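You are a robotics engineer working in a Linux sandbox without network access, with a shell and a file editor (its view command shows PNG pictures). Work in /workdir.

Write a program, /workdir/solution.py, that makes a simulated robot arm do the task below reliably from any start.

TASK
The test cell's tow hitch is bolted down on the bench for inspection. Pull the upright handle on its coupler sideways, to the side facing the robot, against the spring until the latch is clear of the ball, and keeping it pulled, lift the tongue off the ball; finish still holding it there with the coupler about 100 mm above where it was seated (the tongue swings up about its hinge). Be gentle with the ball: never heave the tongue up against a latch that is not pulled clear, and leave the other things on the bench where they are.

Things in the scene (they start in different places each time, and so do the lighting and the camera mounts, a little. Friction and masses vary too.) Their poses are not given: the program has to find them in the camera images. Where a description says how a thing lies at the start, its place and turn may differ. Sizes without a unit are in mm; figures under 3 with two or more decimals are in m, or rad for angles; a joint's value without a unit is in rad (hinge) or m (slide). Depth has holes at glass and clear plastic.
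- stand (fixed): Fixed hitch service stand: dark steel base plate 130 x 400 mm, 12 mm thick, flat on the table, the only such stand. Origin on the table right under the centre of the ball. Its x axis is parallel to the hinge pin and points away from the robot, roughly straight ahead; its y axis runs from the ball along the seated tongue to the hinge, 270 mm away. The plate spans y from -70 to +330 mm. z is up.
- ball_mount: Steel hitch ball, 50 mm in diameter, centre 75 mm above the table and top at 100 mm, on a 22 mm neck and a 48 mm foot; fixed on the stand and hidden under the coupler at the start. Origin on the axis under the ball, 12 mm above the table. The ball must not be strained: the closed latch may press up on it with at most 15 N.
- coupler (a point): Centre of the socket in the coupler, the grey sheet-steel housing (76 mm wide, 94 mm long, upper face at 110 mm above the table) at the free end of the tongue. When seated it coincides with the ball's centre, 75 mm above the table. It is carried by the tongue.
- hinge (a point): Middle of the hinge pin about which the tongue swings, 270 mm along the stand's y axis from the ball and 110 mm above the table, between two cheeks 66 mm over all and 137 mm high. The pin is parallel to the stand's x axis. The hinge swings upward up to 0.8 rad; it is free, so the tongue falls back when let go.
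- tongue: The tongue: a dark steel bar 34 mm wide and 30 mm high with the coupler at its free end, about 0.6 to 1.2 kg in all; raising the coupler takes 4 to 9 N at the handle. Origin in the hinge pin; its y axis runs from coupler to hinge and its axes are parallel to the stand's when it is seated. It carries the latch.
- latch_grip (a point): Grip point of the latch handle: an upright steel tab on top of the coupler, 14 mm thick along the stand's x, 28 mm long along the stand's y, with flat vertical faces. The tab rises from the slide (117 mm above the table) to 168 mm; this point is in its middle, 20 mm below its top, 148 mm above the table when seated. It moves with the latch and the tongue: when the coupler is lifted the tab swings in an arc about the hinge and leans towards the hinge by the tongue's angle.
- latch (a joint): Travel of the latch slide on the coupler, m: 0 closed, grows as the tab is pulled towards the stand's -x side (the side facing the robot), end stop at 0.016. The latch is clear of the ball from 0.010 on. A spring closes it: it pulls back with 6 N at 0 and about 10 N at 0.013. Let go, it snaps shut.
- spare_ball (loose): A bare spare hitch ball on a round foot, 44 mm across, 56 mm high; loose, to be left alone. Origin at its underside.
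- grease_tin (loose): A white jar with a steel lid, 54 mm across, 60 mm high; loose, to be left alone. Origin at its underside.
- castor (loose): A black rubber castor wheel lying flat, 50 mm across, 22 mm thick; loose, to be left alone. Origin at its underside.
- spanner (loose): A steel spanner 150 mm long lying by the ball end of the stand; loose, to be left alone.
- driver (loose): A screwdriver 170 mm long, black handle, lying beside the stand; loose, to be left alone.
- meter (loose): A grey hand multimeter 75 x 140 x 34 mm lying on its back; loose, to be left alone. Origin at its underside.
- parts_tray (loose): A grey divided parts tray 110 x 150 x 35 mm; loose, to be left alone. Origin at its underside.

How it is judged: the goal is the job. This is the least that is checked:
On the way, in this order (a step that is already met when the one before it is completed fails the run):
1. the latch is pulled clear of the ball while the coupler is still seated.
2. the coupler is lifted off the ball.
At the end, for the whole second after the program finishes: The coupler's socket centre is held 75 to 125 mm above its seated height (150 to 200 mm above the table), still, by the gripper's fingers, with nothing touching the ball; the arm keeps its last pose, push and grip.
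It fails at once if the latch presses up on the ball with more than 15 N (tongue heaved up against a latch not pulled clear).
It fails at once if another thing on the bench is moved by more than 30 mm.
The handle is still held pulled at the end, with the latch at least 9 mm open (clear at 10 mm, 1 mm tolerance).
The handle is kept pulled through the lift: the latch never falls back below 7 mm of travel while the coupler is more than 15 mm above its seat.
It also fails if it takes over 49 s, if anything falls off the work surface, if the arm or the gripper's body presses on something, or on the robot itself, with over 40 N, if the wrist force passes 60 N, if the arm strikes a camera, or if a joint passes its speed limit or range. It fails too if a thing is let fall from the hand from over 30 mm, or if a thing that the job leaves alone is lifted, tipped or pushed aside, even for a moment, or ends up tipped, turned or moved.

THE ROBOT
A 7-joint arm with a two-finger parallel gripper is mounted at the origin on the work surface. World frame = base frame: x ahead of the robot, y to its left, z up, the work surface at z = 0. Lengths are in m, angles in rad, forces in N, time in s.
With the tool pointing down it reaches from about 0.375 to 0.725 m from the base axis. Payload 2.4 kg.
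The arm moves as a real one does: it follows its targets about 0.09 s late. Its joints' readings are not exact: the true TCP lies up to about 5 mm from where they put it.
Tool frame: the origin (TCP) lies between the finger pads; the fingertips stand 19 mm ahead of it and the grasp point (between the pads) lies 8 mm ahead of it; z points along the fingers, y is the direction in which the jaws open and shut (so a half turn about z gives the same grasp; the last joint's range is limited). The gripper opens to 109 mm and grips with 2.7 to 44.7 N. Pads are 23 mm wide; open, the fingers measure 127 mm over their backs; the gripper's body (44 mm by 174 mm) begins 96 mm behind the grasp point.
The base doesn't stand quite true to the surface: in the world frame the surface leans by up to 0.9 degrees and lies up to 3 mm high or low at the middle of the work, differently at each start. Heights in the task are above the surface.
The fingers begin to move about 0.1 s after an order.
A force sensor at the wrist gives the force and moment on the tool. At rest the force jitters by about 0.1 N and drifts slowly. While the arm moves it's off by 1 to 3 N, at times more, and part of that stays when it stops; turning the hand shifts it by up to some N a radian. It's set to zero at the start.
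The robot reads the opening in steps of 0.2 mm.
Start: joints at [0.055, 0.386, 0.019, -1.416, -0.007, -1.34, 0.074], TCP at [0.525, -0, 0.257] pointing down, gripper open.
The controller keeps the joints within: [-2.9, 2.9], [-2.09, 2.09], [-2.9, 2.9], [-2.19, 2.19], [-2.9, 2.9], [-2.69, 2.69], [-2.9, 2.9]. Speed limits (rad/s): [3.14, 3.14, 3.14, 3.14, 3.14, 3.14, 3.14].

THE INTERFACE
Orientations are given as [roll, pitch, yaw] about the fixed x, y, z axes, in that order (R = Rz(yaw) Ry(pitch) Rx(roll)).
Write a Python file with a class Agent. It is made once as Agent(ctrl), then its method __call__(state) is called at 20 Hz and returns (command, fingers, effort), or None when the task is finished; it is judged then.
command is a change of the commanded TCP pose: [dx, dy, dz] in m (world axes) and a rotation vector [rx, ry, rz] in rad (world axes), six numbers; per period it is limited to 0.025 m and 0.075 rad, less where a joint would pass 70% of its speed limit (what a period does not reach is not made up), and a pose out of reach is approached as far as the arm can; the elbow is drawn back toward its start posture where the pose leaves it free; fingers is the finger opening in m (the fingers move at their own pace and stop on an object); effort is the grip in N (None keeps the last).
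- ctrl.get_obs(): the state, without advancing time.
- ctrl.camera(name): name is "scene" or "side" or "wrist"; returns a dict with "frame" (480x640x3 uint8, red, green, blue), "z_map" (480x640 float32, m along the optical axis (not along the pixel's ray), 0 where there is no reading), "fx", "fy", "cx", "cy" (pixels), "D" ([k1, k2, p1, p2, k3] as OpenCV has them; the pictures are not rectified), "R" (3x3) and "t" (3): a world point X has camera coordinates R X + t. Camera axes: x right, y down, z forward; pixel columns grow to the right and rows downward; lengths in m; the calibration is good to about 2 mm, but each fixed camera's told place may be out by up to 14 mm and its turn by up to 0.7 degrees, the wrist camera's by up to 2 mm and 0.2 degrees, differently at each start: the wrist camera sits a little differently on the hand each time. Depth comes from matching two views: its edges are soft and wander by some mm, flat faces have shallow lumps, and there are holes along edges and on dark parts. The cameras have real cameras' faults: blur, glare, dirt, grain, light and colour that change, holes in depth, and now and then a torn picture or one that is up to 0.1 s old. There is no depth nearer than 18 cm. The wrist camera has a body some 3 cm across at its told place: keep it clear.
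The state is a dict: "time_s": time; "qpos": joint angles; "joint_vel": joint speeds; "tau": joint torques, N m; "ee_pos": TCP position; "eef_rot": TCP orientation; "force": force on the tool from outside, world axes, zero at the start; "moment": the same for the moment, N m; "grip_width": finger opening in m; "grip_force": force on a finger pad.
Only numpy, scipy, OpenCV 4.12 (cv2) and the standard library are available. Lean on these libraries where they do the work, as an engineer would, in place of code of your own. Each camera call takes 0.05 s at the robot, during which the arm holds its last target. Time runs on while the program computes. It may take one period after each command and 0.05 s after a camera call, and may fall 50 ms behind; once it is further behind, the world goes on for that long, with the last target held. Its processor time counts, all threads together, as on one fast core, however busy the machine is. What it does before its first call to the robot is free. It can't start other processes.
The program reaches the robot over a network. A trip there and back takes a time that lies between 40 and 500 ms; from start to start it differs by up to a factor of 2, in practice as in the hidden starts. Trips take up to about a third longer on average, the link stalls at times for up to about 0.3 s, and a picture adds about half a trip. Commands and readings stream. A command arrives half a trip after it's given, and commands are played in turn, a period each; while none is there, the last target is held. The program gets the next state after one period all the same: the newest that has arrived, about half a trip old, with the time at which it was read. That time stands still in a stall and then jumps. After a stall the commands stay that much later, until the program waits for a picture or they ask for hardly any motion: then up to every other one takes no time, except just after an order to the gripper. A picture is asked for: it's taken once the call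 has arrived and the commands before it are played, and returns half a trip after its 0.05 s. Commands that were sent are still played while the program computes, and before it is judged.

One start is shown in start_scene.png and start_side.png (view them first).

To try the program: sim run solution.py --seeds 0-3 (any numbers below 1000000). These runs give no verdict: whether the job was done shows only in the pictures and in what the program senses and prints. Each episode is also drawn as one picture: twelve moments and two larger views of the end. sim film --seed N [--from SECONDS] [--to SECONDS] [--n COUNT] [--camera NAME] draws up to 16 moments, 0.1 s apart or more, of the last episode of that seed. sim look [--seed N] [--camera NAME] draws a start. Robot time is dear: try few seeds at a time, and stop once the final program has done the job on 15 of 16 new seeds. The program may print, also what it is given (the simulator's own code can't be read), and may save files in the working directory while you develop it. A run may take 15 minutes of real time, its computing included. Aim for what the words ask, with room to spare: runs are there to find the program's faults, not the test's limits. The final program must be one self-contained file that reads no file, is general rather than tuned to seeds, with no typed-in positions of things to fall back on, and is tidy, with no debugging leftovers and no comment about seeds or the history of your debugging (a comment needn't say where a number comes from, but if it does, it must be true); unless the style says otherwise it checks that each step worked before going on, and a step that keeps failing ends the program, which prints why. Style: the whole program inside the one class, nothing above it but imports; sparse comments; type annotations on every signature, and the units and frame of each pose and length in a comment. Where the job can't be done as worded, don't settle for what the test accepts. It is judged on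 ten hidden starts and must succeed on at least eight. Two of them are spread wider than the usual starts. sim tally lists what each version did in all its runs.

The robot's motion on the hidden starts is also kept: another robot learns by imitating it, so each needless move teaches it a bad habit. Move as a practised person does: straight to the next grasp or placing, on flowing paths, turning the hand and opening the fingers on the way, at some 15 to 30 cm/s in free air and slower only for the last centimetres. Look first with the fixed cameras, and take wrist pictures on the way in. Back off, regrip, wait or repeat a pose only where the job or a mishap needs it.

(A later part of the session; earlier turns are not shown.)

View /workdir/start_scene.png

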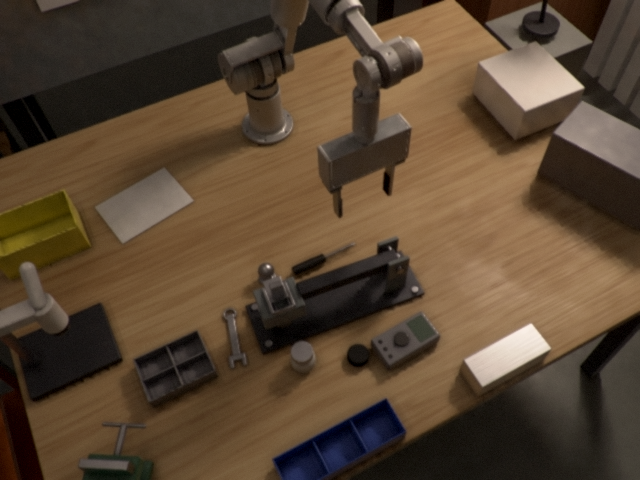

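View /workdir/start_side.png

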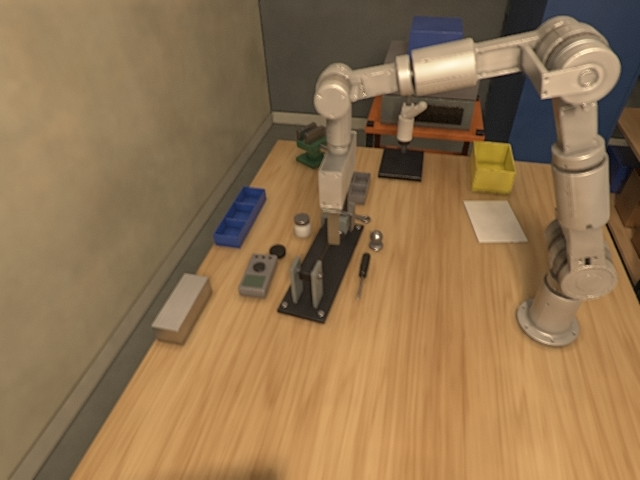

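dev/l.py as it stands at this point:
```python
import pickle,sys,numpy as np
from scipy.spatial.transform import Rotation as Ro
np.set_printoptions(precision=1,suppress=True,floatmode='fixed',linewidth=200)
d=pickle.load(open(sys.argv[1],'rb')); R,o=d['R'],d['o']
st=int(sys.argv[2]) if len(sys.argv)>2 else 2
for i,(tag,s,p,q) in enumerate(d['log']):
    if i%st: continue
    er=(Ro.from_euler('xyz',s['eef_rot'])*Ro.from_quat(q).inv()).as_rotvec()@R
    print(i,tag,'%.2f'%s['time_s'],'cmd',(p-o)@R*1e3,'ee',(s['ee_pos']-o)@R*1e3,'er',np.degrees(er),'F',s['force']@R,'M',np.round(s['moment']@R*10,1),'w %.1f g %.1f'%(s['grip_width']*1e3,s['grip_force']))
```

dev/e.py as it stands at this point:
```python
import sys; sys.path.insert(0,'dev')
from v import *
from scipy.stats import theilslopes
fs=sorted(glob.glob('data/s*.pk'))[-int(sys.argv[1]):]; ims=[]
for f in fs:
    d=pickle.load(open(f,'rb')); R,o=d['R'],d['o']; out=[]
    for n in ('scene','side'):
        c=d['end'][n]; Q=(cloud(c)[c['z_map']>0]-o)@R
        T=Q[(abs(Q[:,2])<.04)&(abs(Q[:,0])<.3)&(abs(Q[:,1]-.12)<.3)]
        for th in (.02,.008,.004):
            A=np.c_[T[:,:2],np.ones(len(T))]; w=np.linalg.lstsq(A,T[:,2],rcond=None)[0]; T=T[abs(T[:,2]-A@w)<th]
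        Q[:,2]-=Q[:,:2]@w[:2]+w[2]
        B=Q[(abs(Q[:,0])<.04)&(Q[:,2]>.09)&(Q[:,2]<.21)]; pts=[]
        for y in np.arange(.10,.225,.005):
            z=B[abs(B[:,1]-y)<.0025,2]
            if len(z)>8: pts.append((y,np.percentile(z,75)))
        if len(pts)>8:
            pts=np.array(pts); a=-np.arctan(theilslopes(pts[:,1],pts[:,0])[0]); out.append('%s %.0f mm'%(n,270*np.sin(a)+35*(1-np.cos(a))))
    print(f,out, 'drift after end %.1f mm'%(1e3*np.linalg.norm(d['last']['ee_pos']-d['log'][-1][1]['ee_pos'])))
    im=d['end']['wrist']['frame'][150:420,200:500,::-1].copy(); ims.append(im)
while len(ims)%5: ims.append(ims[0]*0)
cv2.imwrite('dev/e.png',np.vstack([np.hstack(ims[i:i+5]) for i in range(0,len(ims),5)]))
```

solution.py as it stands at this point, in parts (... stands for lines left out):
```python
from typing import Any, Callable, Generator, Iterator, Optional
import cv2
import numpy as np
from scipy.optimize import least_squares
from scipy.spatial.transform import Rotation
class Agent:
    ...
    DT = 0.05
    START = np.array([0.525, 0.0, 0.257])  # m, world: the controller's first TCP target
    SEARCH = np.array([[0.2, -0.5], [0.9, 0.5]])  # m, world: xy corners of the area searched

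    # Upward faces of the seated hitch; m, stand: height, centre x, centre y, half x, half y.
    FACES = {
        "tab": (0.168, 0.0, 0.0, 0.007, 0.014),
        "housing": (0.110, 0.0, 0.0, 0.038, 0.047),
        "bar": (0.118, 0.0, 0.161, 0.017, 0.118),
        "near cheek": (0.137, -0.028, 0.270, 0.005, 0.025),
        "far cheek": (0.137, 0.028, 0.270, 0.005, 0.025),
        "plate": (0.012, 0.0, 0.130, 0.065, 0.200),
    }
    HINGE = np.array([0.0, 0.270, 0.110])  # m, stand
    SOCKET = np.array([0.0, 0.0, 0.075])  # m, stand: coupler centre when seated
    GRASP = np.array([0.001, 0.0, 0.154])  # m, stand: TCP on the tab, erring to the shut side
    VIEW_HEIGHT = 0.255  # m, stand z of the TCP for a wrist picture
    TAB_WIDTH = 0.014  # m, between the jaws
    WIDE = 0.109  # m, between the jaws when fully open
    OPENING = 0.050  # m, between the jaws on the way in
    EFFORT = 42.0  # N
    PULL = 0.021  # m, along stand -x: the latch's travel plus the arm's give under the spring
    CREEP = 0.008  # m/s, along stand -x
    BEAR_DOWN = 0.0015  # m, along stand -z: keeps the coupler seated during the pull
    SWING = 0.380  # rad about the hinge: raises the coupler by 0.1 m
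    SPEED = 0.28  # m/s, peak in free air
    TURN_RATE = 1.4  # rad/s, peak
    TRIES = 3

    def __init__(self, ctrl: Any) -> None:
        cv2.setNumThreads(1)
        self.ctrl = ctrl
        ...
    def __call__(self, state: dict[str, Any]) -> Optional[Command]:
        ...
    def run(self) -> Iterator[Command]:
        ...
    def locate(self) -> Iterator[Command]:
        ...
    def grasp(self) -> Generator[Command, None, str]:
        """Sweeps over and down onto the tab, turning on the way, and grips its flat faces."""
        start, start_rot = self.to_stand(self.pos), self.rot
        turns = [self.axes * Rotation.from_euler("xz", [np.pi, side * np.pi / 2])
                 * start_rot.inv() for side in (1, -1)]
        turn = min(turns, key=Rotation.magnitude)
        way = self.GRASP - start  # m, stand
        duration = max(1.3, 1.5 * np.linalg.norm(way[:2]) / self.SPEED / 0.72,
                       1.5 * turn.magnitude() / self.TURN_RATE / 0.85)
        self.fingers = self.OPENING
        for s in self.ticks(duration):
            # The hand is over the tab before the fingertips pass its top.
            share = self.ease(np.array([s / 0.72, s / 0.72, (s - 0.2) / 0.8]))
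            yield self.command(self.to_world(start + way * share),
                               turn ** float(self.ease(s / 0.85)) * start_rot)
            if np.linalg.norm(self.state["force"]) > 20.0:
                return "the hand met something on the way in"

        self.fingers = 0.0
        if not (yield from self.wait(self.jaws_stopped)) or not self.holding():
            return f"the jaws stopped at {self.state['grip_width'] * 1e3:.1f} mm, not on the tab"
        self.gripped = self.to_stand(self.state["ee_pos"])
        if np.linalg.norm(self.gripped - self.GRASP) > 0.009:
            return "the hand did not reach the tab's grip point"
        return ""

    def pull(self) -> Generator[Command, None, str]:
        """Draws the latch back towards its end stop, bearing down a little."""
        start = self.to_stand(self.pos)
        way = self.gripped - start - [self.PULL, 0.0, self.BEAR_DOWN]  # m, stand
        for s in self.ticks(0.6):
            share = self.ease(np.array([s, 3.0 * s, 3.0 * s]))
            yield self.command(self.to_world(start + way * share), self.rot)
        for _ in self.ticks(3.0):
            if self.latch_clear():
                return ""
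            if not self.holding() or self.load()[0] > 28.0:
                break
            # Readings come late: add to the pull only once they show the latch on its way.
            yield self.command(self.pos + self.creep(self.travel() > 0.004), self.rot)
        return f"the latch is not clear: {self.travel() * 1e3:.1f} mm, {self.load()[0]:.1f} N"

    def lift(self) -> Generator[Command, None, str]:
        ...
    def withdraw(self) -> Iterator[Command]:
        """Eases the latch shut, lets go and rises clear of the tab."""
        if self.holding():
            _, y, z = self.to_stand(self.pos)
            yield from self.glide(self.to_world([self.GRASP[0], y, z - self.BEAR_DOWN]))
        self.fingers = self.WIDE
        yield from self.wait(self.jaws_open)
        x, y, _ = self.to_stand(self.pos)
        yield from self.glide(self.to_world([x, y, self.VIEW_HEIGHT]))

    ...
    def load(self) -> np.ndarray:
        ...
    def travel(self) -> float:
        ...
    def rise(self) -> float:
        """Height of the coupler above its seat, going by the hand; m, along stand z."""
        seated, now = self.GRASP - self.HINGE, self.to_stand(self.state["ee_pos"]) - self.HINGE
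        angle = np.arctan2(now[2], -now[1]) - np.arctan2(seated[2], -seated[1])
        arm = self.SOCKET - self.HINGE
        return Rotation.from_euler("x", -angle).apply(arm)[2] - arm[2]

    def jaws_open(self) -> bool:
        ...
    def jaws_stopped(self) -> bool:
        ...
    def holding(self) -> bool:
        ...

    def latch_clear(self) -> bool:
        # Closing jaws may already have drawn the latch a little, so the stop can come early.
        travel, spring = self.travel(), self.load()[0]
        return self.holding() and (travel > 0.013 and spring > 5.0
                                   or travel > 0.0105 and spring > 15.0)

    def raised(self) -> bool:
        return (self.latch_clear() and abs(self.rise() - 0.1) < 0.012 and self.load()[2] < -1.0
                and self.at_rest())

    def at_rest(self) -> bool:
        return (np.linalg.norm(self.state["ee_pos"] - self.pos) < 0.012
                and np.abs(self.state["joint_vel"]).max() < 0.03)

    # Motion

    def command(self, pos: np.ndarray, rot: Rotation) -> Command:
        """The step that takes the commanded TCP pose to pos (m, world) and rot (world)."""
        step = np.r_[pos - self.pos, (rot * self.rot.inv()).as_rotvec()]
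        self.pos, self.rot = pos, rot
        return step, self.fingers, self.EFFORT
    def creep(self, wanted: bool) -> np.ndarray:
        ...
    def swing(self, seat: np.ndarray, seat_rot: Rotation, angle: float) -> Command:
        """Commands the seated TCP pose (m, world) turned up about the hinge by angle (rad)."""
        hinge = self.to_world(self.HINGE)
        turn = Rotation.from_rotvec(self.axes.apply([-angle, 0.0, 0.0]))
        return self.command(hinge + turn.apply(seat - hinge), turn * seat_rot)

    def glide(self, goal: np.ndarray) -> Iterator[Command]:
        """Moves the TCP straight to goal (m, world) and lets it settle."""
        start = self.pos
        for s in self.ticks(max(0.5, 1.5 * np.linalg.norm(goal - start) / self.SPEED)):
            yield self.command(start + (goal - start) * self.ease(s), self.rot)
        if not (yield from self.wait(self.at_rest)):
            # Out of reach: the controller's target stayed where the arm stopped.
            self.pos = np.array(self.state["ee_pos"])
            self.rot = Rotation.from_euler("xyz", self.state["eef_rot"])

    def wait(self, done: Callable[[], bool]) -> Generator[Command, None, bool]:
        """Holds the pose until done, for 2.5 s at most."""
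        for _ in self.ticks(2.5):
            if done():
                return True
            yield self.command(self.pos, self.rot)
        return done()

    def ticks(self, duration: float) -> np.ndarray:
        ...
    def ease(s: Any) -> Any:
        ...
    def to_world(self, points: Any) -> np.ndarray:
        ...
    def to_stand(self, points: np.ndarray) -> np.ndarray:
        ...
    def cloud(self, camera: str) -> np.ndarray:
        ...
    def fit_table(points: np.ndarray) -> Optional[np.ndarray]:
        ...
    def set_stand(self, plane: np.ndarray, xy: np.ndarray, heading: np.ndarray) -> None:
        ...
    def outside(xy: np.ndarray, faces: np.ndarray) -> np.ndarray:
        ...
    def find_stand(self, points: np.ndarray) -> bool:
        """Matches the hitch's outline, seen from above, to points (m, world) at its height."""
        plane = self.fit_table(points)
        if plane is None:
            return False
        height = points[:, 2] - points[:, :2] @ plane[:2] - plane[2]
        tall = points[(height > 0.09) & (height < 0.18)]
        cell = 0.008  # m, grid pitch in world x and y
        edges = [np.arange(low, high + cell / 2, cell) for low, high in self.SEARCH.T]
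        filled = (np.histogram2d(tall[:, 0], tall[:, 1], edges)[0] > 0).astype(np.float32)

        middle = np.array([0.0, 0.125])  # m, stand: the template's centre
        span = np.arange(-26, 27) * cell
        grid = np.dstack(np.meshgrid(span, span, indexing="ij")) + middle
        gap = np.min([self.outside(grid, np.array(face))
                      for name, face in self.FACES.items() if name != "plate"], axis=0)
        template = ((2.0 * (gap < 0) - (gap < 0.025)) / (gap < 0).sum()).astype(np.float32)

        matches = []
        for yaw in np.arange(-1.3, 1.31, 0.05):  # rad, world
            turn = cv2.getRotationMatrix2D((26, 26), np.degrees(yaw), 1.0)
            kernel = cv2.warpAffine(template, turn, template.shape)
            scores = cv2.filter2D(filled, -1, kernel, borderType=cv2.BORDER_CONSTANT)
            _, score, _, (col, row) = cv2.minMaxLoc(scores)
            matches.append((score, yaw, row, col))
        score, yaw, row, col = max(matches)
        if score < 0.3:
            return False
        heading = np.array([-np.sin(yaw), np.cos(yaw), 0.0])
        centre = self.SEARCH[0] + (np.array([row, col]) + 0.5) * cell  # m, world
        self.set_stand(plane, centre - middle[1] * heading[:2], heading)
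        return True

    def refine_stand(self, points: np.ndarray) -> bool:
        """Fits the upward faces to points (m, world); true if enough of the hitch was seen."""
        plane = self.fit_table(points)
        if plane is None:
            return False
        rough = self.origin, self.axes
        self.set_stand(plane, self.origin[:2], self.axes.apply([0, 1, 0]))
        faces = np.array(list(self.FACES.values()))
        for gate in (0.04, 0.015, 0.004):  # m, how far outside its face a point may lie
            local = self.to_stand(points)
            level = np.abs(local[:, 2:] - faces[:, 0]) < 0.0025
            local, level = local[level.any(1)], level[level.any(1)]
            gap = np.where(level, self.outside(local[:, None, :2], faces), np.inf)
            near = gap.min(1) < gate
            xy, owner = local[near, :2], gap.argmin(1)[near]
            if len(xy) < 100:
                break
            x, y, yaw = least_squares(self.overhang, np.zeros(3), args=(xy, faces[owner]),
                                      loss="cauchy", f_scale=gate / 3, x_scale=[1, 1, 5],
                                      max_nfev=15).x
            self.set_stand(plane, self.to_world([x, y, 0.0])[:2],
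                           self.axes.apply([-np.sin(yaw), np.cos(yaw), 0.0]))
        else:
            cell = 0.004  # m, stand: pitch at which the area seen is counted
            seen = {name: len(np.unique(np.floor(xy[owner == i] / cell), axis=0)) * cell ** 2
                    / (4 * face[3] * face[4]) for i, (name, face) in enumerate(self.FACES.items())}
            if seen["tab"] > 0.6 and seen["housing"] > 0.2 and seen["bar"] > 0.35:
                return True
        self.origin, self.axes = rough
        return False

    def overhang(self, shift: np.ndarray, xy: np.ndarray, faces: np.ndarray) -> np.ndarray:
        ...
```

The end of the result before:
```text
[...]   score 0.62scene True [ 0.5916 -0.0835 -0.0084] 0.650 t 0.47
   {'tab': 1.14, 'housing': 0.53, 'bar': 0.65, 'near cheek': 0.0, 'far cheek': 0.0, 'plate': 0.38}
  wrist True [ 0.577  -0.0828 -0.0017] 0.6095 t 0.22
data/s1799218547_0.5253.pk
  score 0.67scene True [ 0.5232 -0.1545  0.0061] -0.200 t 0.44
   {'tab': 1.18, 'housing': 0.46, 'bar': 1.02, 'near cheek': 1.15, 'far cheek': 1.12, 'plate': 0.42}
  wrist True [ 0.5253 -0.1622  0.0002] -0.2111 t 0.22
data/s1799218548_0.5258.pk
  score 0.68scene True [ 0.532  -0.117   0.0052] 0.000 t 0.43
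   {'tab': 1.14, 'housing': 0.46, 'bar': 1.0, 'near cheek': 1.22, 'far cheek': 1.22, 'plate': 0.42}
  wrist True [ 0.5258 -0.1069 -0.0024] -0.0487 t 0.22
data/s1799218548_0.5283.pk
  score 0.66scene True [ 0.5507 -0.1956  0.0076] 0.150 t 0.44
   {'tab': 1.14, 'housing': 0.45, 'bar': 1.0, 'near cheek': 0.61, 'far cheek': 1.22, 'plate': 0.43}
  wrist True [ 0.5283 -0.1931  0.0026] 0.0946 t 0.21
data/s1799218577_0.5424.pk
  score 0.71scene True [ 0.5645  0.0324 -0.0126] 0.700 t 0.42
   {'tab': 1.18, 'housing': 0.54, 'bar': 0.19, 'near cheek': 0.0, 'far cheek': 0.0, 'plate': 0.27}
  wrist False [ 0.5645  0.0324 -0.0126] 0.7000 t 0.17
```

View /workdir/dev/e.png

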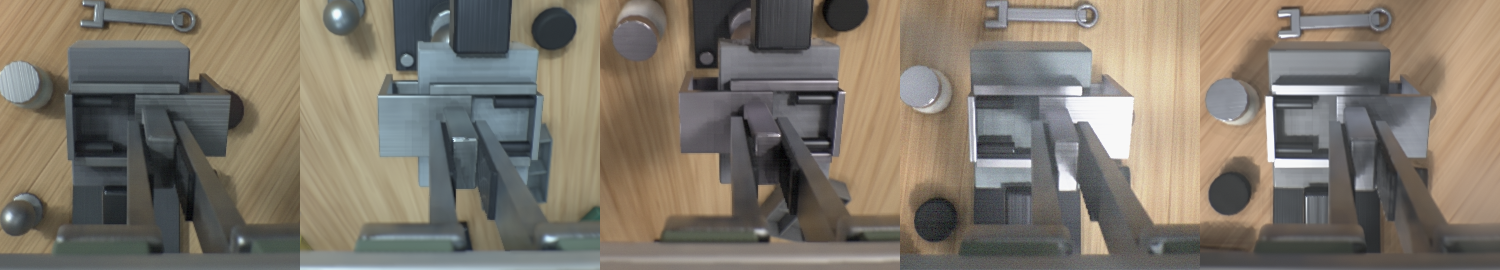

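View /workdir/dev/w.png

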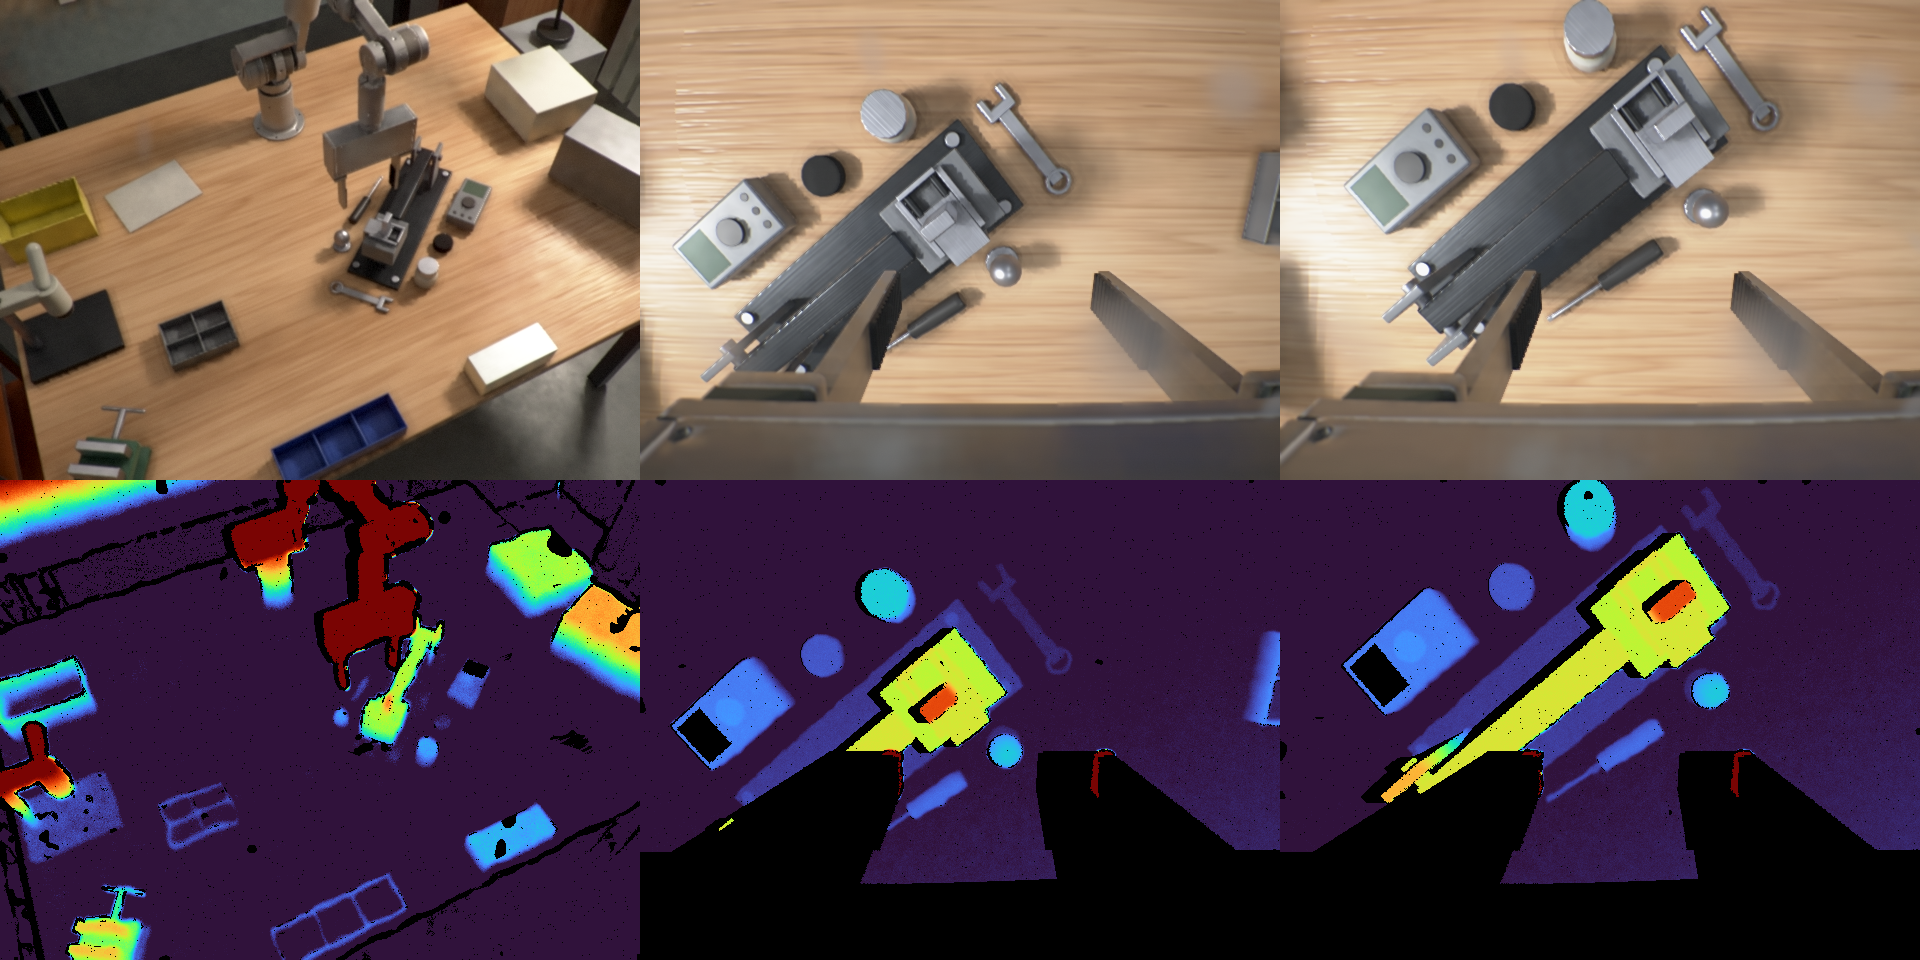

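```bash
cd /workdir; cat > dev/m.py <<'E'
import sys,pickle,glob,numpy as np
np.set_printoptions(precision=1,suppress=True)
src=open('solution.py').read()
i=src.index('            if seen["tab"]'); j=src.index('return True',i)
src=src[:i]+'            self.seen=seen\n            if True:\n                '+src[j:]
ns={}; exec(src,ns); A=ns['Agent']
class C:
    def __init__(s,d): s.d=d
    def camera(s,n): return s.d[n]
for f in sorted(glob.glob('data/s*.pk')):
    D=pickle.load(open(f,'rb')); d=dict(D['shots'][::-1]); R,o=D['R'],D['o']
    a=A(C(d)); a.find_stand(a.cloud('scene')); r=a.origin,a.axes
    P=a.cloud('wrist'); Q=(P-o)@R; print(f)
    for name,m in [('all',Q[:,0]<9),('nobar',~((Q[:,1]>.06)&(Q[:,2]>.03))),('y<.13',Q[:,1]<.13),('y<.08',Q[:,1]<.08),('notab',Q[:,2]<.14),('halftab',~((Q[:,2]>.14)&(Q[:,0]>0)))]:
        a.origin,a.axes=r; a.refine_stand(P[m]); y=a.axes.apply([0,1,0])@R
        print('  %8s'%name,((a.origin-o)@R*1e3)[:2],'%.2f deg'%np.degrees(-y[0]),{k:round(float(a.seen[k]),2) for k in('tab','housing','bar','plate')})
E
OPENBLAS_NUM_THREADS=1 python3 dev/m.py
```

```text
data/s1799218388_0.5394.pk
       all [0. 0.] 0.00 deg {'tab': 1.18, 'housing': 0.49, 'bar': 0.98, 'plate': 0.39}
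     nobar [-0.1 -1.1] 0.03 deg {'tab': 1.1, 'housing': 0.48, 'bar': 0.07, 'plate': 0.39}
     y<.13 [ 0.1 -2. ] 0.19 deg {'tab': 1.1, 'housing': 0.49, 'bar': 0.37, 'plate': 0.19}
     y<.08 [ 0.2 -1.7] 0.79 deg {'tab': 1.14, 'housing': 0.49, 'bar': 0.16, 'plate': 0.12}
     notab [-0.1 -0.3] -0.02 deg {'tab': 0.0, 'housing': 0.48, 'bar': 0.99, 'plate': 0.39}
   halftab [-0.1 -0. ] -0.03 deg {'tab': 0.61, 'housing': 0.49, 'bar': 0.98, 'plate': 0.39}
data/s1799218389_0.5398.pk
       all [0. 0.] 0.00 deg {'tab': 1.1, 'housing': 0.46, 'bar': 1.03, 'plate': 0.42}
     nobar [-0.  -0.1] 0.09 deg {'tab': 1.14, 'housing': 0.46, 'bar': 0.08, 'plate': 0.42}
     y<.13 [-0. -1.] -0.03 deg {'tab': 1.02, 'housing': 0.43, 'bar': 0.37, 'plate': 0.2}
     y<.08 [-0. -1.] -0.07 deg {'tab': 1.06, 'housing': 0.43, 'bar': 0.17, 'plate': 0.12}
     notab [-0.1 -0.1] -0.01 deg {'tab': 0.0, 'housing': 0.47, 'bar': 1.03, 'plate': 0.42}
   halftab [-0.1 -0. ] -0.02 deg {'tab': 0.69, 'housing': 0.46, 'bar': 1.03, 'plate': 0.42}
data/s1799218391_0.5100.pk
       all [0. 0.] -0.00 deg {'tab': 1.27, 'housing': 0.52, 'bar': 0.68, 'plate': 0.39}
     nobar [-0.1 -1. ] 0.06 deg {'tab': 1.1, 'housing': 0.51, 'bar': 0.08, 'plate': 0.39}
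     y<.13 [ 0.  -1.8] 0.08 deg {'tab': 1.14, 'housing': 0.51, 'bar': 0.36, 'plate': 0.18}
     y<.08 [ 0.1 -1.6] 0.63 deg {'tab': 1.18, 'housing': 0.5, 'bar': 0.16, 'plate': 0.12}
     notab [ 0.1 -0.1] 0.03 deg {'tab': 0.0, 'housing': 0.52, 'bar': 0.68, 'plate': 0.39}
   halftab [-0.  -0.1] -0.00 deg {'tab': 0.69, 'housing': 0.52, 'bar': 0.68, 'plate': 0.39}
data/s1799218433_0.5786.pk
       all [-2.6 -0.9] 0.06 deg {'tab': 1.14, 'housing': 0.53, 'bar': 0.65, 'plate': 0.38}
     nobar [-2.6 -0.9] 0.09 deg {'tab': 1.14, 'housing': 0.53, 'bar': 0.07, 'plate': 0.38}
     y<.13 [-2.5 -0.4] 0.31 deg {'tab': 1.1, 'housing': 0.54, 'bar': 0.37, 'plate': 0.17}
     y<.08 [-2.4 -0.4] 0.61 deg {'tab': 1.06, 'housing': 0.5, 'bar': 0.15, 'plate': 0.11}
     notab [-2.6 -0.6] 0.07 deg {'tab': 0.0, 'housing': 0.48, 'bar': 0.66, 'plate': 0.37}
   halftab [-2.7 -1.8] 0.04 deg {'tab': 0.78, 'housing': 0.52, 'bar': 0.66, 'plate': 0.38}
data/s1799218539_0.5770.pk
       all [0. 0.] -0.00 deg {'tab': 1.14, 'housing': 0.53, 'bar': 0.65, 'plate': 0.38}
     nobar [-0.  -0.1] 0.03 deg {'tab': 1.14, 'housing': 0.53, 'bar': 0.07, 'plate': 0.38}
     y<.13 [ 0.1 -0.5] 0.25 deg {'tab': 1.1, 'housing': 0.53, 'bar': 0.37, 'plate': 0.17}
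     y<.08 [0.3 0.3] 0.56 deg {'tab': 1.06, 'housing': 0.51, 'bar': 0.15, 'plate': 0.1}
     notab [0.  0.2] 0.01 deg {'tab': 0.0, 'housing': 0.48, 'bar': 0.66, 'plate': 0.37}
   halftab [-0.1 -1.8] -0.02 deg {'tab': 0.57, 'housing': 0.49, 'bar': 0.66, 'plate': 0.38}
data/s1799218547_0.5253.pk
       all [0. 0.] -0.00 deg {'tab': 1.18, 'housing': 0.46, 'bar': 1.02, 'plate': 0.42}
     nobar [ 0.2 -0.3] 0.08 deg {'tab': 1.14, 'housing': 0.45, 'bar': 0.07, 'plate': 0.42}
     y<.13 [ 0.2 -2.5] 0.17 deg {'tab': 1.06, 'housing': 0.43, 'bar': 0.37, 'plate': 0.2}
     y<.08 [ 0.2 -2.5] 0.10 deg {'tab': 1.06, 'housing': 0.43, 'bar': 0.15, 'plate': 0.12}
     notab [ 0.  -0.2] 0.01 deg {'tab': 0.0, 'housing': 0.46, 'bar': 1.03, 'plate': 0.42}
   halftab [ 0.  -0.1] 0.00 deg {'tab': 0.69, 'housing': 0.45, 'bar': 1.03, 'plate': 0.42}
data/s1799218548_0.5258.pk
       all [0. 0.] -0.00 deg {'tab': 1.14, 'housing': 0.46, 'bar': 1.0, 'plate': 0.42}
     nobar [ 0.  -1.5] 0.09 deg {'tab': 1.1, 'housing': 0.43, 'bar': 0.07, 'plate': 0.42}
     y<.13 [ 0.3 -3.1] 0.35 deg {'tab': 0.98, 'housing': 0.43, 'bar': 0.37, 'plate': 0.19}
     y<.08 [ 0.4 -3.1] 0.60 deg {'tab': 0.98, 'housing': 0.42, 'bar': 0.16, 'plate': 0.12}
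     notab [ 0.  -0.2] 0.01 deg {'tab': 0.0, 'housing': 0.47, 'bar': 0.99, 'plate': 0.42}
   halftab [-0.  -0.1] 0.00 deg {'tab': 0.53, 'housing': 0.47, 'bar': 1.0, 'plate': 0.42}
data/s1799218548_0.5283.pk
       all [0. 0.] -0.00 deg {'tab': 1.14, 'housing': 0.45, 'bar': 1.0, 'plate': 0.43}
     nobar [ 0.1 -1.7] 0.17 deg {'tab': 1.06, 'housing': 0.42, 'bar': 0.07, 'plate': 0.43}
     y<.13 [ 0.1 -6.5] 0.34 deg {'tab': 0.94, 'housing': 0.38, 'bar': 0.36, 'plate': 0.21}
     y<.08 [ 0.2 -6.2] 0.47 deg {'tab': 0.9, 'housing': 0.37, 'bar': 0.15, 'plate': 0.13}
     notab [-0.  -0.3] 0.00 deg {'tab': 0.0, 'housing': 0.44, 'bar': 1.0, 'plate': 0.43}
   halftab [-0.1 -0.3] -0.01 deg {'tab': 0.53, 'housing': 0.44, 'bar': 1.0, 'plate': 0.43}
data/s1799218577_0.5424.pk
       all [0.4 2.1] 0.01 deg {'tab': 1.18, 'housing': 0.54, 'bar': 0.19, 'plate': 0.27}
     nobar [0.4 2. ] 0.03 deg {'tab': 1.18, 'housing': 0.56, 'bar': 0.06, 'plate': 0.26}
     y<.13 [0.5 1.4] 0.10 deg {'tab': 1.14, 'housing': 0.52, 'bar': 0.19, 'plate': 0.14}
     y<.08 [0.5 1.5] 0.13 deg {'tab': 1.1, 'housing': 0.51, 'bar': 0.13, 'plate': 0.09}
     notab [ 0.3 -1.3] -0.03 deg {'tab': 0.0, 'housing': 0.5, 'bar': 0.19, 'plate': 0.27}
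   halftab [0.3 0.8] -0.03 deg {'tab': 0.57, 'housing': 0.5, 'bar': 0.18, 'plate': 0.27}
```

```bash
cd /workdir; python3 - <<'E'
s=open('solution.py').read()
s=s.replace('''        "housing":''','''        "slide": (0.118, -0.006, 0.0, 0.046, 0.030),
        "housing":''')
s=s.replace('''            if seen["tab"] > 0.6 and seen["housing"] > 0.2 and seen["bar"] > 0.35:
''','''            if (seen["tab"] > 0.5 and seen["housing"] > 0.2
                    and (seen["bar"] > 0.35 or seen["plate"] > 0.18)):
''')
open('solution.py','w').write(s)
E
sed -i "s/src.index('            if seen\[\"tab\"\]')/src.index('            if (seen[\"tab\"]')/" dev/m.py
OPENBLAS_NUM_THREADS=1 python3 dev/m.py | cut -c1-42
```

```text
data/s1799218388_0.5394.pk
       all [-0.  0.] -0.01 deg {'tab': 1.1
     nobar [-0.1  0.3] 0.03 deg {'tab': 1.
     y<.13 [0.1 0.2] 0.16 deg {'tab': 1.18
     y<.08 [0.1 0.2] 0.43 deg {'tab': 1.18
     notab [-0.1 -0.1] -0.03 deg {'tab': 0
   halftab [-0.1 -0. ] -0.04 deg {'tab': 0
data/s1799218389_0.5398.pk
       all [-0. -0.] -0.00 deg {'tab': 1.1
     nobar [-0.1  0.2] 0.08 deg {'tab': 1.
     y<.13 [-0.2  0.2] -0.16 deg {'tab': 1
     y<.08 [-0.2  0.2] -0.32 deg {'tab': 1
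     notab [-0.1 -0.1] -0.02 deg {'tab': 0
   halftab [-0.1 -0.1] -0.02 deg {'tab': 0
data/s1799218391_0.5100.pk
       all [0.  0.1] 0.00 deg {'tab': 1.31
     nobar [-0.1 -0.2] 0.06 deg {'tab': 1.
     y<.13 [-0.  -0.2] 0.03 deg {'tab': 1.
     y<.08 [ 0.  -0.3] 0.34 deg {'tab': 1.
     notab [0.1 0.1] 0.03 deg {'tab': 0.0,
   halftab [-0.   0.1] -0.00 deg {'tab': 0
data/s1799218433_0.5786.pk
       all [-2.6  1.6] 0.04 deg {'tab': 1.
     nobar [-2.7  1.6] 0.07 deg {'tab': 1.
     y<.13 [-2.6  1.6] 0.20 deg {'tab': 1.
     y<.08 [-2.6  1.6] 0.08 deg {'tab': 1.
     notab [-2.6  1.5] 0.05 deg {'tab': 0.
   halftab [-2.7  1.5] 0.02 deg {'tab': 0.
data/s1799218539_0.5770.pk
       all [-0.   2.4] -0.02 deg {'tab': 1
     nobar [-0.   2.4] 0.01 deg {'tab': 1.
     y<.13 [0.  2.4] 0.14 deg {'tab': 1.31
     y<.08 [0.1 2.5] 0.02 deg {'tab': 1.31
     notab [0.  2.4] -0.01 deg {'tab': 0.0
   halftab [-0.1  2.4] -0.03 deg {'tab': 0
data/s1799218547_0.5253.pk
       all [-0.  0.] -0.00 deg {'tab': 1.1
     nobar [0.2 0.2] 0.06 deg {'tab': 1.1,
     y<.13 [0.1 0.3] 0.11 deg {'tab': 1.1,
     y<.08 [0.1 0.4] 0.02 deg {'tab': 1.1,
     notab [ 0.  -0.2] 0.00 deg {'tab': 0.
   halftab [-0.  -0.1] -0.00 deg {'tab': 0
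data/s1799218548_0.5258.pk
       all [0.  0.1] 0.00 deg {'tab': 1.14
     nobar [-0.   0.6] 0.07 deg {'tab': 1.
     y<.13 [0.2 0.6] 0.25 deg {'tab': 1.14
     y<.08 [0.2 0.6] 0.33 deg {'tab': 1.1,
     notab [ 0.  -0.1] 0.01 deg {'tab': 0.
   halftab [ 0.  -0.1] 0.00 deg {'tab': 0.
data/s1799218548_0.5283.pk
       all [-0.   0.1] -0.00 deg {'tab': 1
     nobar [0.  0.1] 0.14 deg {'tab': 1.1,
     y<.13 [0.  0.1] 0.13 deg {'tab': 1.1,
     y<.08 [0.  0.1] 0.01 deg {'tab': 1.1,
     notab [-0.  -0.1] -0.01 deg {'tab': 0
   halftab [-0.1 -0.1] -0.02 deg {'tab': 0
data/s1799218577_0.5424.pk
       all [0.4 2.3] 0.04 deg {'tab': 1.31
     nobar [0.5 2.3] 0.06 deg {'tab': 1.31
     y<.13 [0.5 2.3] 0.13 deg {'tab': 1.22
     y<.08 [0.5 2.3] 0.17 deg {'tab': 1.22
     notab [0.3 2.3] 0.00 deg {'tab': 0.0,
   halftab [0.3 2.3] 0.00 deg {'tab': 0.73
```

```bash
cd /workdir; python3 - <<'E'
s=open('solution.py').read()
s=s.replace('''            if (seen["tab"] > 0.5 and seen["housing"] > 0.2
                    and (seen["bar"] > 0.35 or seen["plate"] > 0.18)):
''','''            placed = seen["housing"] > (0.15 if seen["tab"] > 0.5 else 0.35)
            if placed and (seen["bar"] > 0.35 or seen["plate"] > 0.18):
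''')
a=s.index('    def raised('); b=s.index('    # Motion')
s=s[:a]+'''    def raised(self) -> bool:
        return self.latch_clear() and abs(self.rise() - self.RISE) < 0.015 and self.still()

    def arrived(self) -> bool:
        return np.linalg.norm(self.state["ee_pos"] - self.pos) < 0.008 and self.still()

    def still(self) -> bool:
        return np.abs(self.state["joint_vel"]).max() < 0.03

'''+s[b:]
s=s.replace('self.wait(self.at_rest)','self.wait(self.arrived)')
s=s.replace('''    SWING = 0.380  # rad about the hinge: raises the coupler by 0.1 m
''','''    RISE = 0.100  # m, along stand z: the coupler above its seat at the end
    SWING = 0.380  # rad about the hinge: gives RISE, with a little for the arm's sag
''')
s=s.replace('''        seated, now = self.GRASP - self.HINGE, self.to_stand(self.state["ee_pos"]) - self.HINGE
''','''        seated, now = self.gripped - self.HINGE, self.to_stand(self.state["ee_pos"]) - self.HINGE
''')
s=s.replace('''        arm = self.SOCKET - self.HINGE
''','''        arm = self.SOCKET - self.HINGE  # m, stand
''')
s=s.replace('''        start, start_rot = self.to_stand(self.pos), self.rot
''','''        start, start_rot = self.to_stand(self.pos), self.rot  # m, stand; rotation in world
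''').replace('''        start = self.to_stand(self.pos)
''','''        start = self.to_stand(self.pos)  # m, stand
''').replace("_, y, z = self.to_stand(self.pos)\n","_, y, z = self.to_stand(self.pos)  # m, stand\n").replace("x, y, _ = self.to_stand(self.pos)\n","x, y, _ = self.to_stand(self.pos)  # m, stand\n")
s=s.replace("hinge = self.to_world(self.HINGE)\n","hinge = self.to_world(self.HINGE)  # m, world\n")
s=s.replace("(height < 0.18)]\n","(height < 0.18)]  # m, above the table\n")
s=s.replace('''    # Checks
''','''    # Checks; lengths in m, forces in N, joint speeds in rad/s
''')
open('solution.py','w').write(s)
E
cat > dev/inj.py <<'E'

_B=Agent
class Agent(_B):
    n=0
    def locate(s):
        yield from super().locate(); s.n+=1
        if s.n==1: s.origin=s.to_world([0,-0.04,0])
    def raised(s): return s.n>2 and super().raised()
E
cat solution.py dev/tail.py dev/inj.py > dev/run.py; sim run dev/run.py --seeds 9; python3 dev/l.py $(ls data/s*|tail -1) 3 | cut -c1-150 | awk 'NR>40' | sed 's/er \[[^]]*\]//; s/M \[[^]]*\]//' | head -90
```

```text
seed 9: ran (24.76 s)
  peaks (forces smoothed over 0.04 s; joint_speed as a share of its limit): {'wrist_N': 18.12, 'joint_speed': 0.35}
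  printed:
    stand [ 0.4918 -0.0808 -0.0016] rpy [-0.005  0.018  0.204] pics ['scene', 'wrist']
    Letting go: the jaws stopped at 2.6 mm, not on the tab
    stand [ 0.4829 -0.0411 -0.002 ] rpy [-0.005  0.02   0.203] pics ['scene', 'wrist', 'scene', 'wrist']
    grip tcp [  0.5  -0.6 154.6] F [-0.7  0.2  1.5] tare [-0.6 -0.4 -0.3]
    pulled 13.4 F [10.3 -2.   5.7]
    Letting go: the tongue is not held up (hand at a rise of 101 mm)
    stand [ 0.4832 -0.0411 -0.0019] rpy [-0.006  0.02   0.204] pics ['scene', 'wrist', 'scene', 'wrist', 'scene', 'wrist']
    grip tcp [ 3.000e-01 -1.000e-01  1.546e+02] F [-1.1  0.9  1.8] tare [-0.5 -0.6 -0.1]
    pulled 13.0 F [10.5 -2.4  5. ]
    Done: latch pulled 16.5 mm, coupler raised 100 mm
    ['grasp@0.00', 'grasp@5.27', 'pull@7.76', 'lift@8.71', 'grasp@17.30', 'pull@19.78', 'lift@20.69', 'end@22.45'] F [13.6 -5.1 -2.5] q [ 0.39  0.28 -0.1  -1.71 -0.38 -1.21  1.81]
    lift travel min/max 13.0 16.5 Fmin [10.5 -5.6 -6.5] Fmax [13.7 -2.3  5.2]
seed 9 drawn, picture: /workdir/pics/film_15_9.png
1 run
120 grasp 7.06 cmd [  0.8  -0.0 154.6] ee [  0.7   2.2 182.9]  F [-0.3 -0.4 -0.2]  w 50.0 g 0.0
123 grasp 7.18 cmd [  0.8  -0.0 153.9] ee [  0.7   2.2 168.5]  F [-0.1 -1.0 -0.2]  w 50.0 g 0.0
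126 grasp 7.33 cmd [  0.8  -0.0 153.9] ee [  0.8   1.7 157.6]  F [-0.6 -0.6 -0.3]  w 50.0 g 0.0
129 grasp 7.50 cmd [  0.8  -0.0 153.9] ee [  0.7  -0.1 154.8]  F [-0.7 -0.4 -0.6]  w 44.1 g 0.0
132 grasp 7.66 cmd [  0.8  -0.0 153.9] ee [  0.5  -0.8 154.6]  F [-0.7 -0.3 -0.2]  w 22.0 g 0.0
135 pull 7.81 cmd [ -0.8  -0.3 153.4] ee [  0.3  -0.6 154.5]  F [-2.2 -0.4  1.2]  w 13.8 g 42.0
138 pull 7.94 cmd [ -7.3  -0.6 153.0] ee [  0.3  -0.6 154.5]  F [-2.5 -0.6  2.0]  w 13.8 g 42.0
141 pull 8.11 cmd [-15.1  -0.6 153.0] ee [  0.3  -0.6 154.3]  F [-0.9  0.1 10.5]  w 13.8 g 42.0
144 pull 8.24 cmd [-20.3  -0.6 153.0] ee [ -0.3  -0.6 154.3]  F [ 7.3 -2.1  7.9]  w 13.8 g 42.4
147 pull 8.41 cmd [-21.5  -0.6 153.0] ee [ -7.5  -0.6 154.3]  F [ 7.8 -2.1  6.1]  w 14.0 g 42.5
150 pull 8.55 cmd [-22.7  -0.6 153.0] ee [-11.7  -0.5 154.3]  F [ 8.8 -3.0  5.4]  w 14.0 g 42.5
153 lift 8.71 cmd [-23.5  -0.5 153.4] ee [-13.1  -0.5 154.3]  F [ 9.7 -2.2  5.4]  w 14.0 g 42.5
156 lift 8.84 cmd [-23.5   0.4 158.7] ee [-14.0  -0.5 154.3]  F [10.4 -2.7  5.1]  w 14.0 g 42.5
159 lift 9.00 cmd [-23.5   2.5 169.0] ee [-15.1  -0.5 154.3]  F [10.6 -2.4  1.6]  w 14.0 g 42.5
162 lift 9.15 cmd [-23.5   5.8 182.6] ee [-16.1  -0.1 156.9]  F [11.6 -3.3 -4.8]  w 14.0 g 42.4
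165 lift 9.29 cmd [-23.5  10.6 198.1] ee [-16.1   1.5 165.6]  F [13.2 -4.4 -4.8]  w 14.0 g 42.4
168 lift 9.42 cmd [-23.5  16.4 213.7] ee [-16.2   3.9 176.5]  F [12.3 -4.6 -4.9]  w 14.0 g 42.4
171 lift 9.59 cmd [-23.4  22.7 227.9] ee [-16.2   8.8 194.2]  F [12.4 -5.4 -4.1]  w 14.0 g 42.4
174 lift 9.75 cmd [-23.4  28.6 239.6] ee [-16.2  14.6 210.9]  F [12.8 -4.9 -2.7]  w 14.0 g 42.3
177 lift 9.90 cmd [-23.4  33.0 247.4] ee [-16.2  20.8 225.4]  F [13.4 -5.5 -2.5]  w 14.0 g 42.3
180 lift 10.03 cmd [-23.4  34.7 250.3] ee [-16.2  25.7 235.7]  F [12.8 -5.1 -3.7]  w 14.0 g 42.3
183 lift 10.21 cmd [-23.4  34.7 250.3] ee [-16.2  31.3 246.1]  F [12.8 -5.2 -2.0]  w 14.0 g 42.3
186 lift 10.35 cmd [-23.4  34.7 250.3] ee [-16.2  33.1 249.2]  F [12.9 -5.7 -2.6]  w 14.0 g 42.3
189 lift 10.50 cmd [-23.4  34.7 250.3] ee [-16.2  33.2 249.6]  F [13.1 -5.2 -3.0]  w 14.0 g 42.4
192 lift 10.65 cmd [-23.4  34.7 250.3] ee [-16.2  33.3 249.7]  F [13.4 -5.0 -3.4]  w 14.0 g 42.4
195 lift 10.80 cmd [-23.4  34.7 250.3] ee [-16.2  33.4 249.8]  F [13.5 -4.6 -3.5]  w 14.0 g 42.4
198 lift 10.95 cmd [-23.4  34.7 250.3] ee [-16.2  33.4 250.0]  F [13.5 -4.7 -3.3]  w 14.0 g 42.4
201 lift 11.08 cmd [-23.4  34.7 250.3] ee [-16.2  33.5 250.1]  F [13.7 -4.5 -3.6]  w 14.0 g 42.4
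204 lift 11.26 cmd [-23.4  34.7 250.3] ee [-16.2  33.6 250.2]  F [13.8 -4.6 -3.8]  w 14.0 g 42.4
207 lift 11.38 cmd [-23.4  34.7 250.3] ee [-16.2  33.6 250.3]  F [14.0 -4.5 -3.8]  w 14.0 g 42.4
210 lift 11.54 cmd [-23.4  34.7 250.3] ee [-16.2  33.7 250.4]  F [14.1 -4.6 -3.7]  w 14.0 g 42.4
213 lift 11.69 cmd [-23.4  34.7 250.3] ee [-16.2  33.7 250.5]  F [14.2 -4.5 -4.1]  w 14.0 g 42.5
216 lift 11.82 cmd [-23.4  34.7 250.3] ee [-16.2  33.7 250.5]  F [14.1 -4.4 -4.4]  w 14.0 g 42.5
219 lift 12.00 cmd [-23.4  34.7 250.3] ee [-16.2  33.8 250.6]  F [14.2 -4.7 -4.4]  w 14.0 g 42.5
222 lift 12.12 cmd [-23.4  34.7 250.3] ee [-16.2  33.8 250.7]  F [14.3 -4.2 -4.7]  w 14.0 g 42.5
225 lift 12.30 cmd [-23.4  34.7 250.3] ee [-16.2  33.9 250.7]  F [14.4 -4.4 -4.6]  w 14.0 g 42.5
228 lift 12.45 cmd [-23.4  34.7 250.3] ee [-16.3  33.9 250.8]  F [14.4 -4.3 -4.7]  w 14.0 g 42.5
231 lift 12.60 cmd [-23.4  34.7 250.3] ee [-16.3  33.9 250.8]  F [14.5 -4.5 -4.9]  w 14.0 g 42.5
234 lift 12.73 cmd [-23.4  34.7 250.3] ee [-16.3  33.9 250.9]  F [14.5 -4.6 -4.8]  w 14.0 g 42.5
237 lift 12.91 cmd [-23.4  34.7 250.3] ee [-16.3  34.0 251.0]  F [14.4 -4.5 -4.8]  w 14.0 g 42.5
240 lift 13.06 cmd [-23.4  34.7 250.3] ee [-16.3  34.0 251.0]  F [14.4 -4.5 -4.7]  w 14.0 g 42.5
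243 lift 13.20 cmd [-23.4  33.7 248.6] ee [-16.3  34.0 251.0]  F [14.3 -4.4 -4.4]  w 14.0 g 42.5
246 lift 13.35 cmd [-23.4  31.0 243.9] ee [-16.3  34.0 250.9]  F [14.1 -4.5 -4.6]  w 14.0 g 42.5
249 lift 13.50 cmd [-23.4  27.1 236.8] ee [-16.2  33.4 250.0]  F [13.0 -4.9 -4.7]  w 14.0 g 42.5
252 lift 13.62 cmd [-23.4  22.5 227.6] ee [-16.2  31.6 246.8]  F [12.2 -4.1 -4.9]  w 14.0 g 42.5
255 lift 13.81 cmd [-23.4  17.7 216.9] ee [-16.2  27.1 238.5]  F [12.3 -4.4 -5.0]  w 14.0 g 42.5
258 lift 13.95 cmd [-23.5  13.1 205.3] ee [-16.2  23.0 230.4]  F [12.2 -3.9 -4.5]  w 14.0 g 42.5
261 lift 14.09 cmd [-23.5   9.0 193.4] ee [-16.2  18.5 220.5]  F [11.9 -3.5 -5.3]  w 14.0 g 42.5
264 lift 14.26 cmd [-23.5   5.6 181.8] ee [-16.2  13.4 207.7]  F [11.9 -3.7 -6.3]  w 14.0 g 42.5
267 lift 14.37 cmd [-23.5   3.0 171.3] ee [-16.2  10.3 199.1]  F [12.7 -3.7 -5.8]  w 14.0 g 42.5
270 lift 14.54 cmd [-23.5   1.1 162.6] ee [-16.2   6.1 185.4]  F [13.3 -2.9 -6.2]  w 14.0 g 42.5
273 lift 14.71 cmd [-23.5  -0.0 156.3] ee [-16.2   3.1 173.5]  F [12.2 -3.4 -5.7]  w 14.0 g 42.5
276 lift 14.85 cmd [-23.5  -0.5 153.2] ee [-16.1   1.3 165.0]  F [11.9 -3.3 -5.2]  w 14.0 g 42.5
279 lift 15.00 cmd [-21.0  -0.6 152.8] ee [-16.1   0.1 158.3]  F [12.3 -2.4 -5.5]  w 14.0 g 42.5
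282 lift 15.15 cmd [-11.3  -0.6 152.2] ee [-16.1  -0.5 154.6]  F [12.4 -3.0 -5.6]  w 14.0 g 42.5
285 lift 15.31 cmd [ -1.7  -0.6 151.6] ee [-14.6  -0.5 154.3]  F [ 9.3 -2.5  1.6]  w 14.0 g 42.5
288 lift 15.45 cmd [  0.8  -0.6 151.5] ee [ -7.1  -0.5 154.3]  F [ 7.1 -2.2  5.3]  w 14.0 g 42.4
291 lift 15.61 cmd [  0.8  -0.6 151.5] ee [  0.2  -0.6 154.2]  F [ 1.3 -0.7 12.5]  w 13.8 g 42.1
294 lift 15.76 cmd [  0.8  -0.6 151.5] ee [  0.3  -0.6 154.1]  F [-4.5  1.0 16.4]  w 13.8 g 42.0
297 lift 15.90 cmd [  0.8  -0.6 151.5] ee [  0.3  -0.6 154.1]  F [-4.6  1.1 16.5]  w 13.8 g 42.0
300 lift 16.06 cmd [  0.8  -0.6 151.5] ee [  0.5  -0.6 153.8]  F [-2.4 -1.1  1.9]  w 14.4 g 0.8
303 lift 16.19 cmd [  0.8  -0.6 151.5] ee [  1.4  -0.4 152.0]  F [-0.6  0.1 -0.4]  w 29.8 g 0.0
306 lift 16.36 cmd [  0.8  -0.6 153.5] ee [  1.0  -0.4 151.8]  F [-0.7 -0.3 -0.1]  w 54.0 g 0.0
309 lift 16.48 cmd [  0.8  -0.6 178.3] ee [  1.0  -0.5 151.8]  F [-0.8 -0.0 -0.1]  w 72.5 g 0.0
312 lift 16.66 cmd [  0.8  -0.6 216.0] ee [  0.2  -0.4 152.1]  F [-0.1 -0.6 -1.1]  w 98.1 g 0.0
315 lift 16.81 cmd [  0.8  -0.7 247.2] ee [ -1.3  -0.1 173.1]  F [-0.1 -0.4 -1.1]  w 108.5 g 0.0
318 lift 16.96 cmd [  0.8  -0.7 254.9] ee [  0.3  -0.5 209.7]  F [-1.0 -0.7 -1.5]  w 108.8 g 0.0
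321 lift 17.09 cmd [  0.8  -0.7 254.9] ee [  0.8  -0.7 239.2]  F [-0.6 -1.1 -0.2]  w 108.8 g 0.0
324 lift 17.23 cmd [  0.8  -0.7 254.9] ee [  0.7  -0.7 252.7]  F [-0.8 -0.3 -0.4]  w 108.8 g 0.0
327 grasp 18.00 cmd [  0.8  -0.6 254.9] ee [  0.8  -0.7 255.3]  F [-0.7 -0.2  0.2]  w 108.8 g 0.0
330 grasp 18.14 cmd [  0.8  -0.5 254.5] ee [  0.8  -0.7 255.4]  F [-0.9 -0.2  0.1]  w 108.8 g 0.0
333 grasp 18.30 cmd [  0.9  -0.3 246.0] ee [  0.9  -0.6 255.4]  F [-0.7 -0.2  0.1]  w 94.1 g 0.0
336 grasp 18.42 cmd [  0.9  -0.2 229.6] ee [  1.0  -0.6 255.4]  F [-0.5 -0.4 -0.0]  w 77.3 g 0.0
339 grasp 18.60 cmd [  1.0  -0.1 208.8] ee [  1.8  -0.7 248.4]  F [-0.2 -0.1 -0.0]  w 52.8 g 0.0
342 grasp 18.73 cmd [  1.0  -0.0 187.3] ee [  1.0  -0.5 234.3]  F [-0.3 -0.3  0.1]  w 50.2 g 0.0
345 grasp 18.89 cmd [  1.0  -0.0 168.7] ee [  0.5  -0.7 211.4]  F [-0.1  0.4 -0.3]  w 50.0 g 0.0
348 grasp 19.05 cmd [  1.0   0.0 156.6] ee [  0.6  -0.7 188.8]  F [-0.3 -0.3  0.1]  w 50.0 g 0.0
351 grasp 19.19 cmd [  1.0   0.0 154.0] ee [  0.7  -0.7 171.2]  F [-1.5 -0.5 -0.3]  w 50.0 g 0.0
354 grasp 19.34 cmd [  1.0   0.0 154.0] ee [  0.7  -0.5 158.4]  F [ 0.1 -0.1 -0.3]  w 50.0 g 0.0
357 grasp 19.50 cmd [  1.0   0.0 154.0] ee [  0.9  -0.2 154.9]  F [-0.6 -0.6  0.2]  w 48.3 g 0.0
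360 grasp 19.64 cmd [  1.0   0.0 154.0] ee [  1.1  -0.1 154.7]  F [-0.7 -0.2 -0.0]  w 30.4 g 0.0
363 pull 19.78 cmd [  0.6  -0.0 153.9] ee [  0.3  -0.1 154.6]  F [-1.7  0.4  1.7]  w 13.8 g 42.0
366 pull 19.95 cmd [ -4.6  -0.1 153.1] ee [  0.3  -0.1 154.6]  F [-2.5 -0.1  2.0]  w 13.8 g 42.0
369 pull 20.10 cmd [-12.5  -0.1 153.1] ee [  0.3  -0.1 154.4]  F [-2.9  0.6  9.7]  w 13.8 g 42.0
372 pull 20.24 cmd [-19.1  -0.1 153.1] ee [  0.1  -0.0 154.4]  F [ 3.5 -1.0 10.0]  w 13.8 g 42.2
375 pull 20.38 cmd [-21.1  -0.1 153.1] ee [ -4.4   0.0 154.4]  F [ 7.0 -2.0  7.1]  w 14.0 g 42.4
378 pull 20.53 cmd [-22.3  -0.1 153.1] ee [-10.4   0.0 154.4]  F [ 8.7 -3.1  5.2]  w 14.0 g 42.5
381 lift 20.69 cmd [-23.1  -0.0 153.5] ee [-12.7   0.0 154.4]  F [ 9.9 -2.9  4.9]  w 14.0 g 42.5
384 lift 20.82 cmd [-23.1   0.9 158.8] ee [-13.5   0.0 154.4]  F [ 9.9 -3.0  5.0]  w 14.0 g 42.6
387 lift 20.98 cmd [-23.1   3.0 169.1] ee [-14.6   0.0 154.4]  F [10.4 -3.4  1.8]  w 14.0 g 42.6
```

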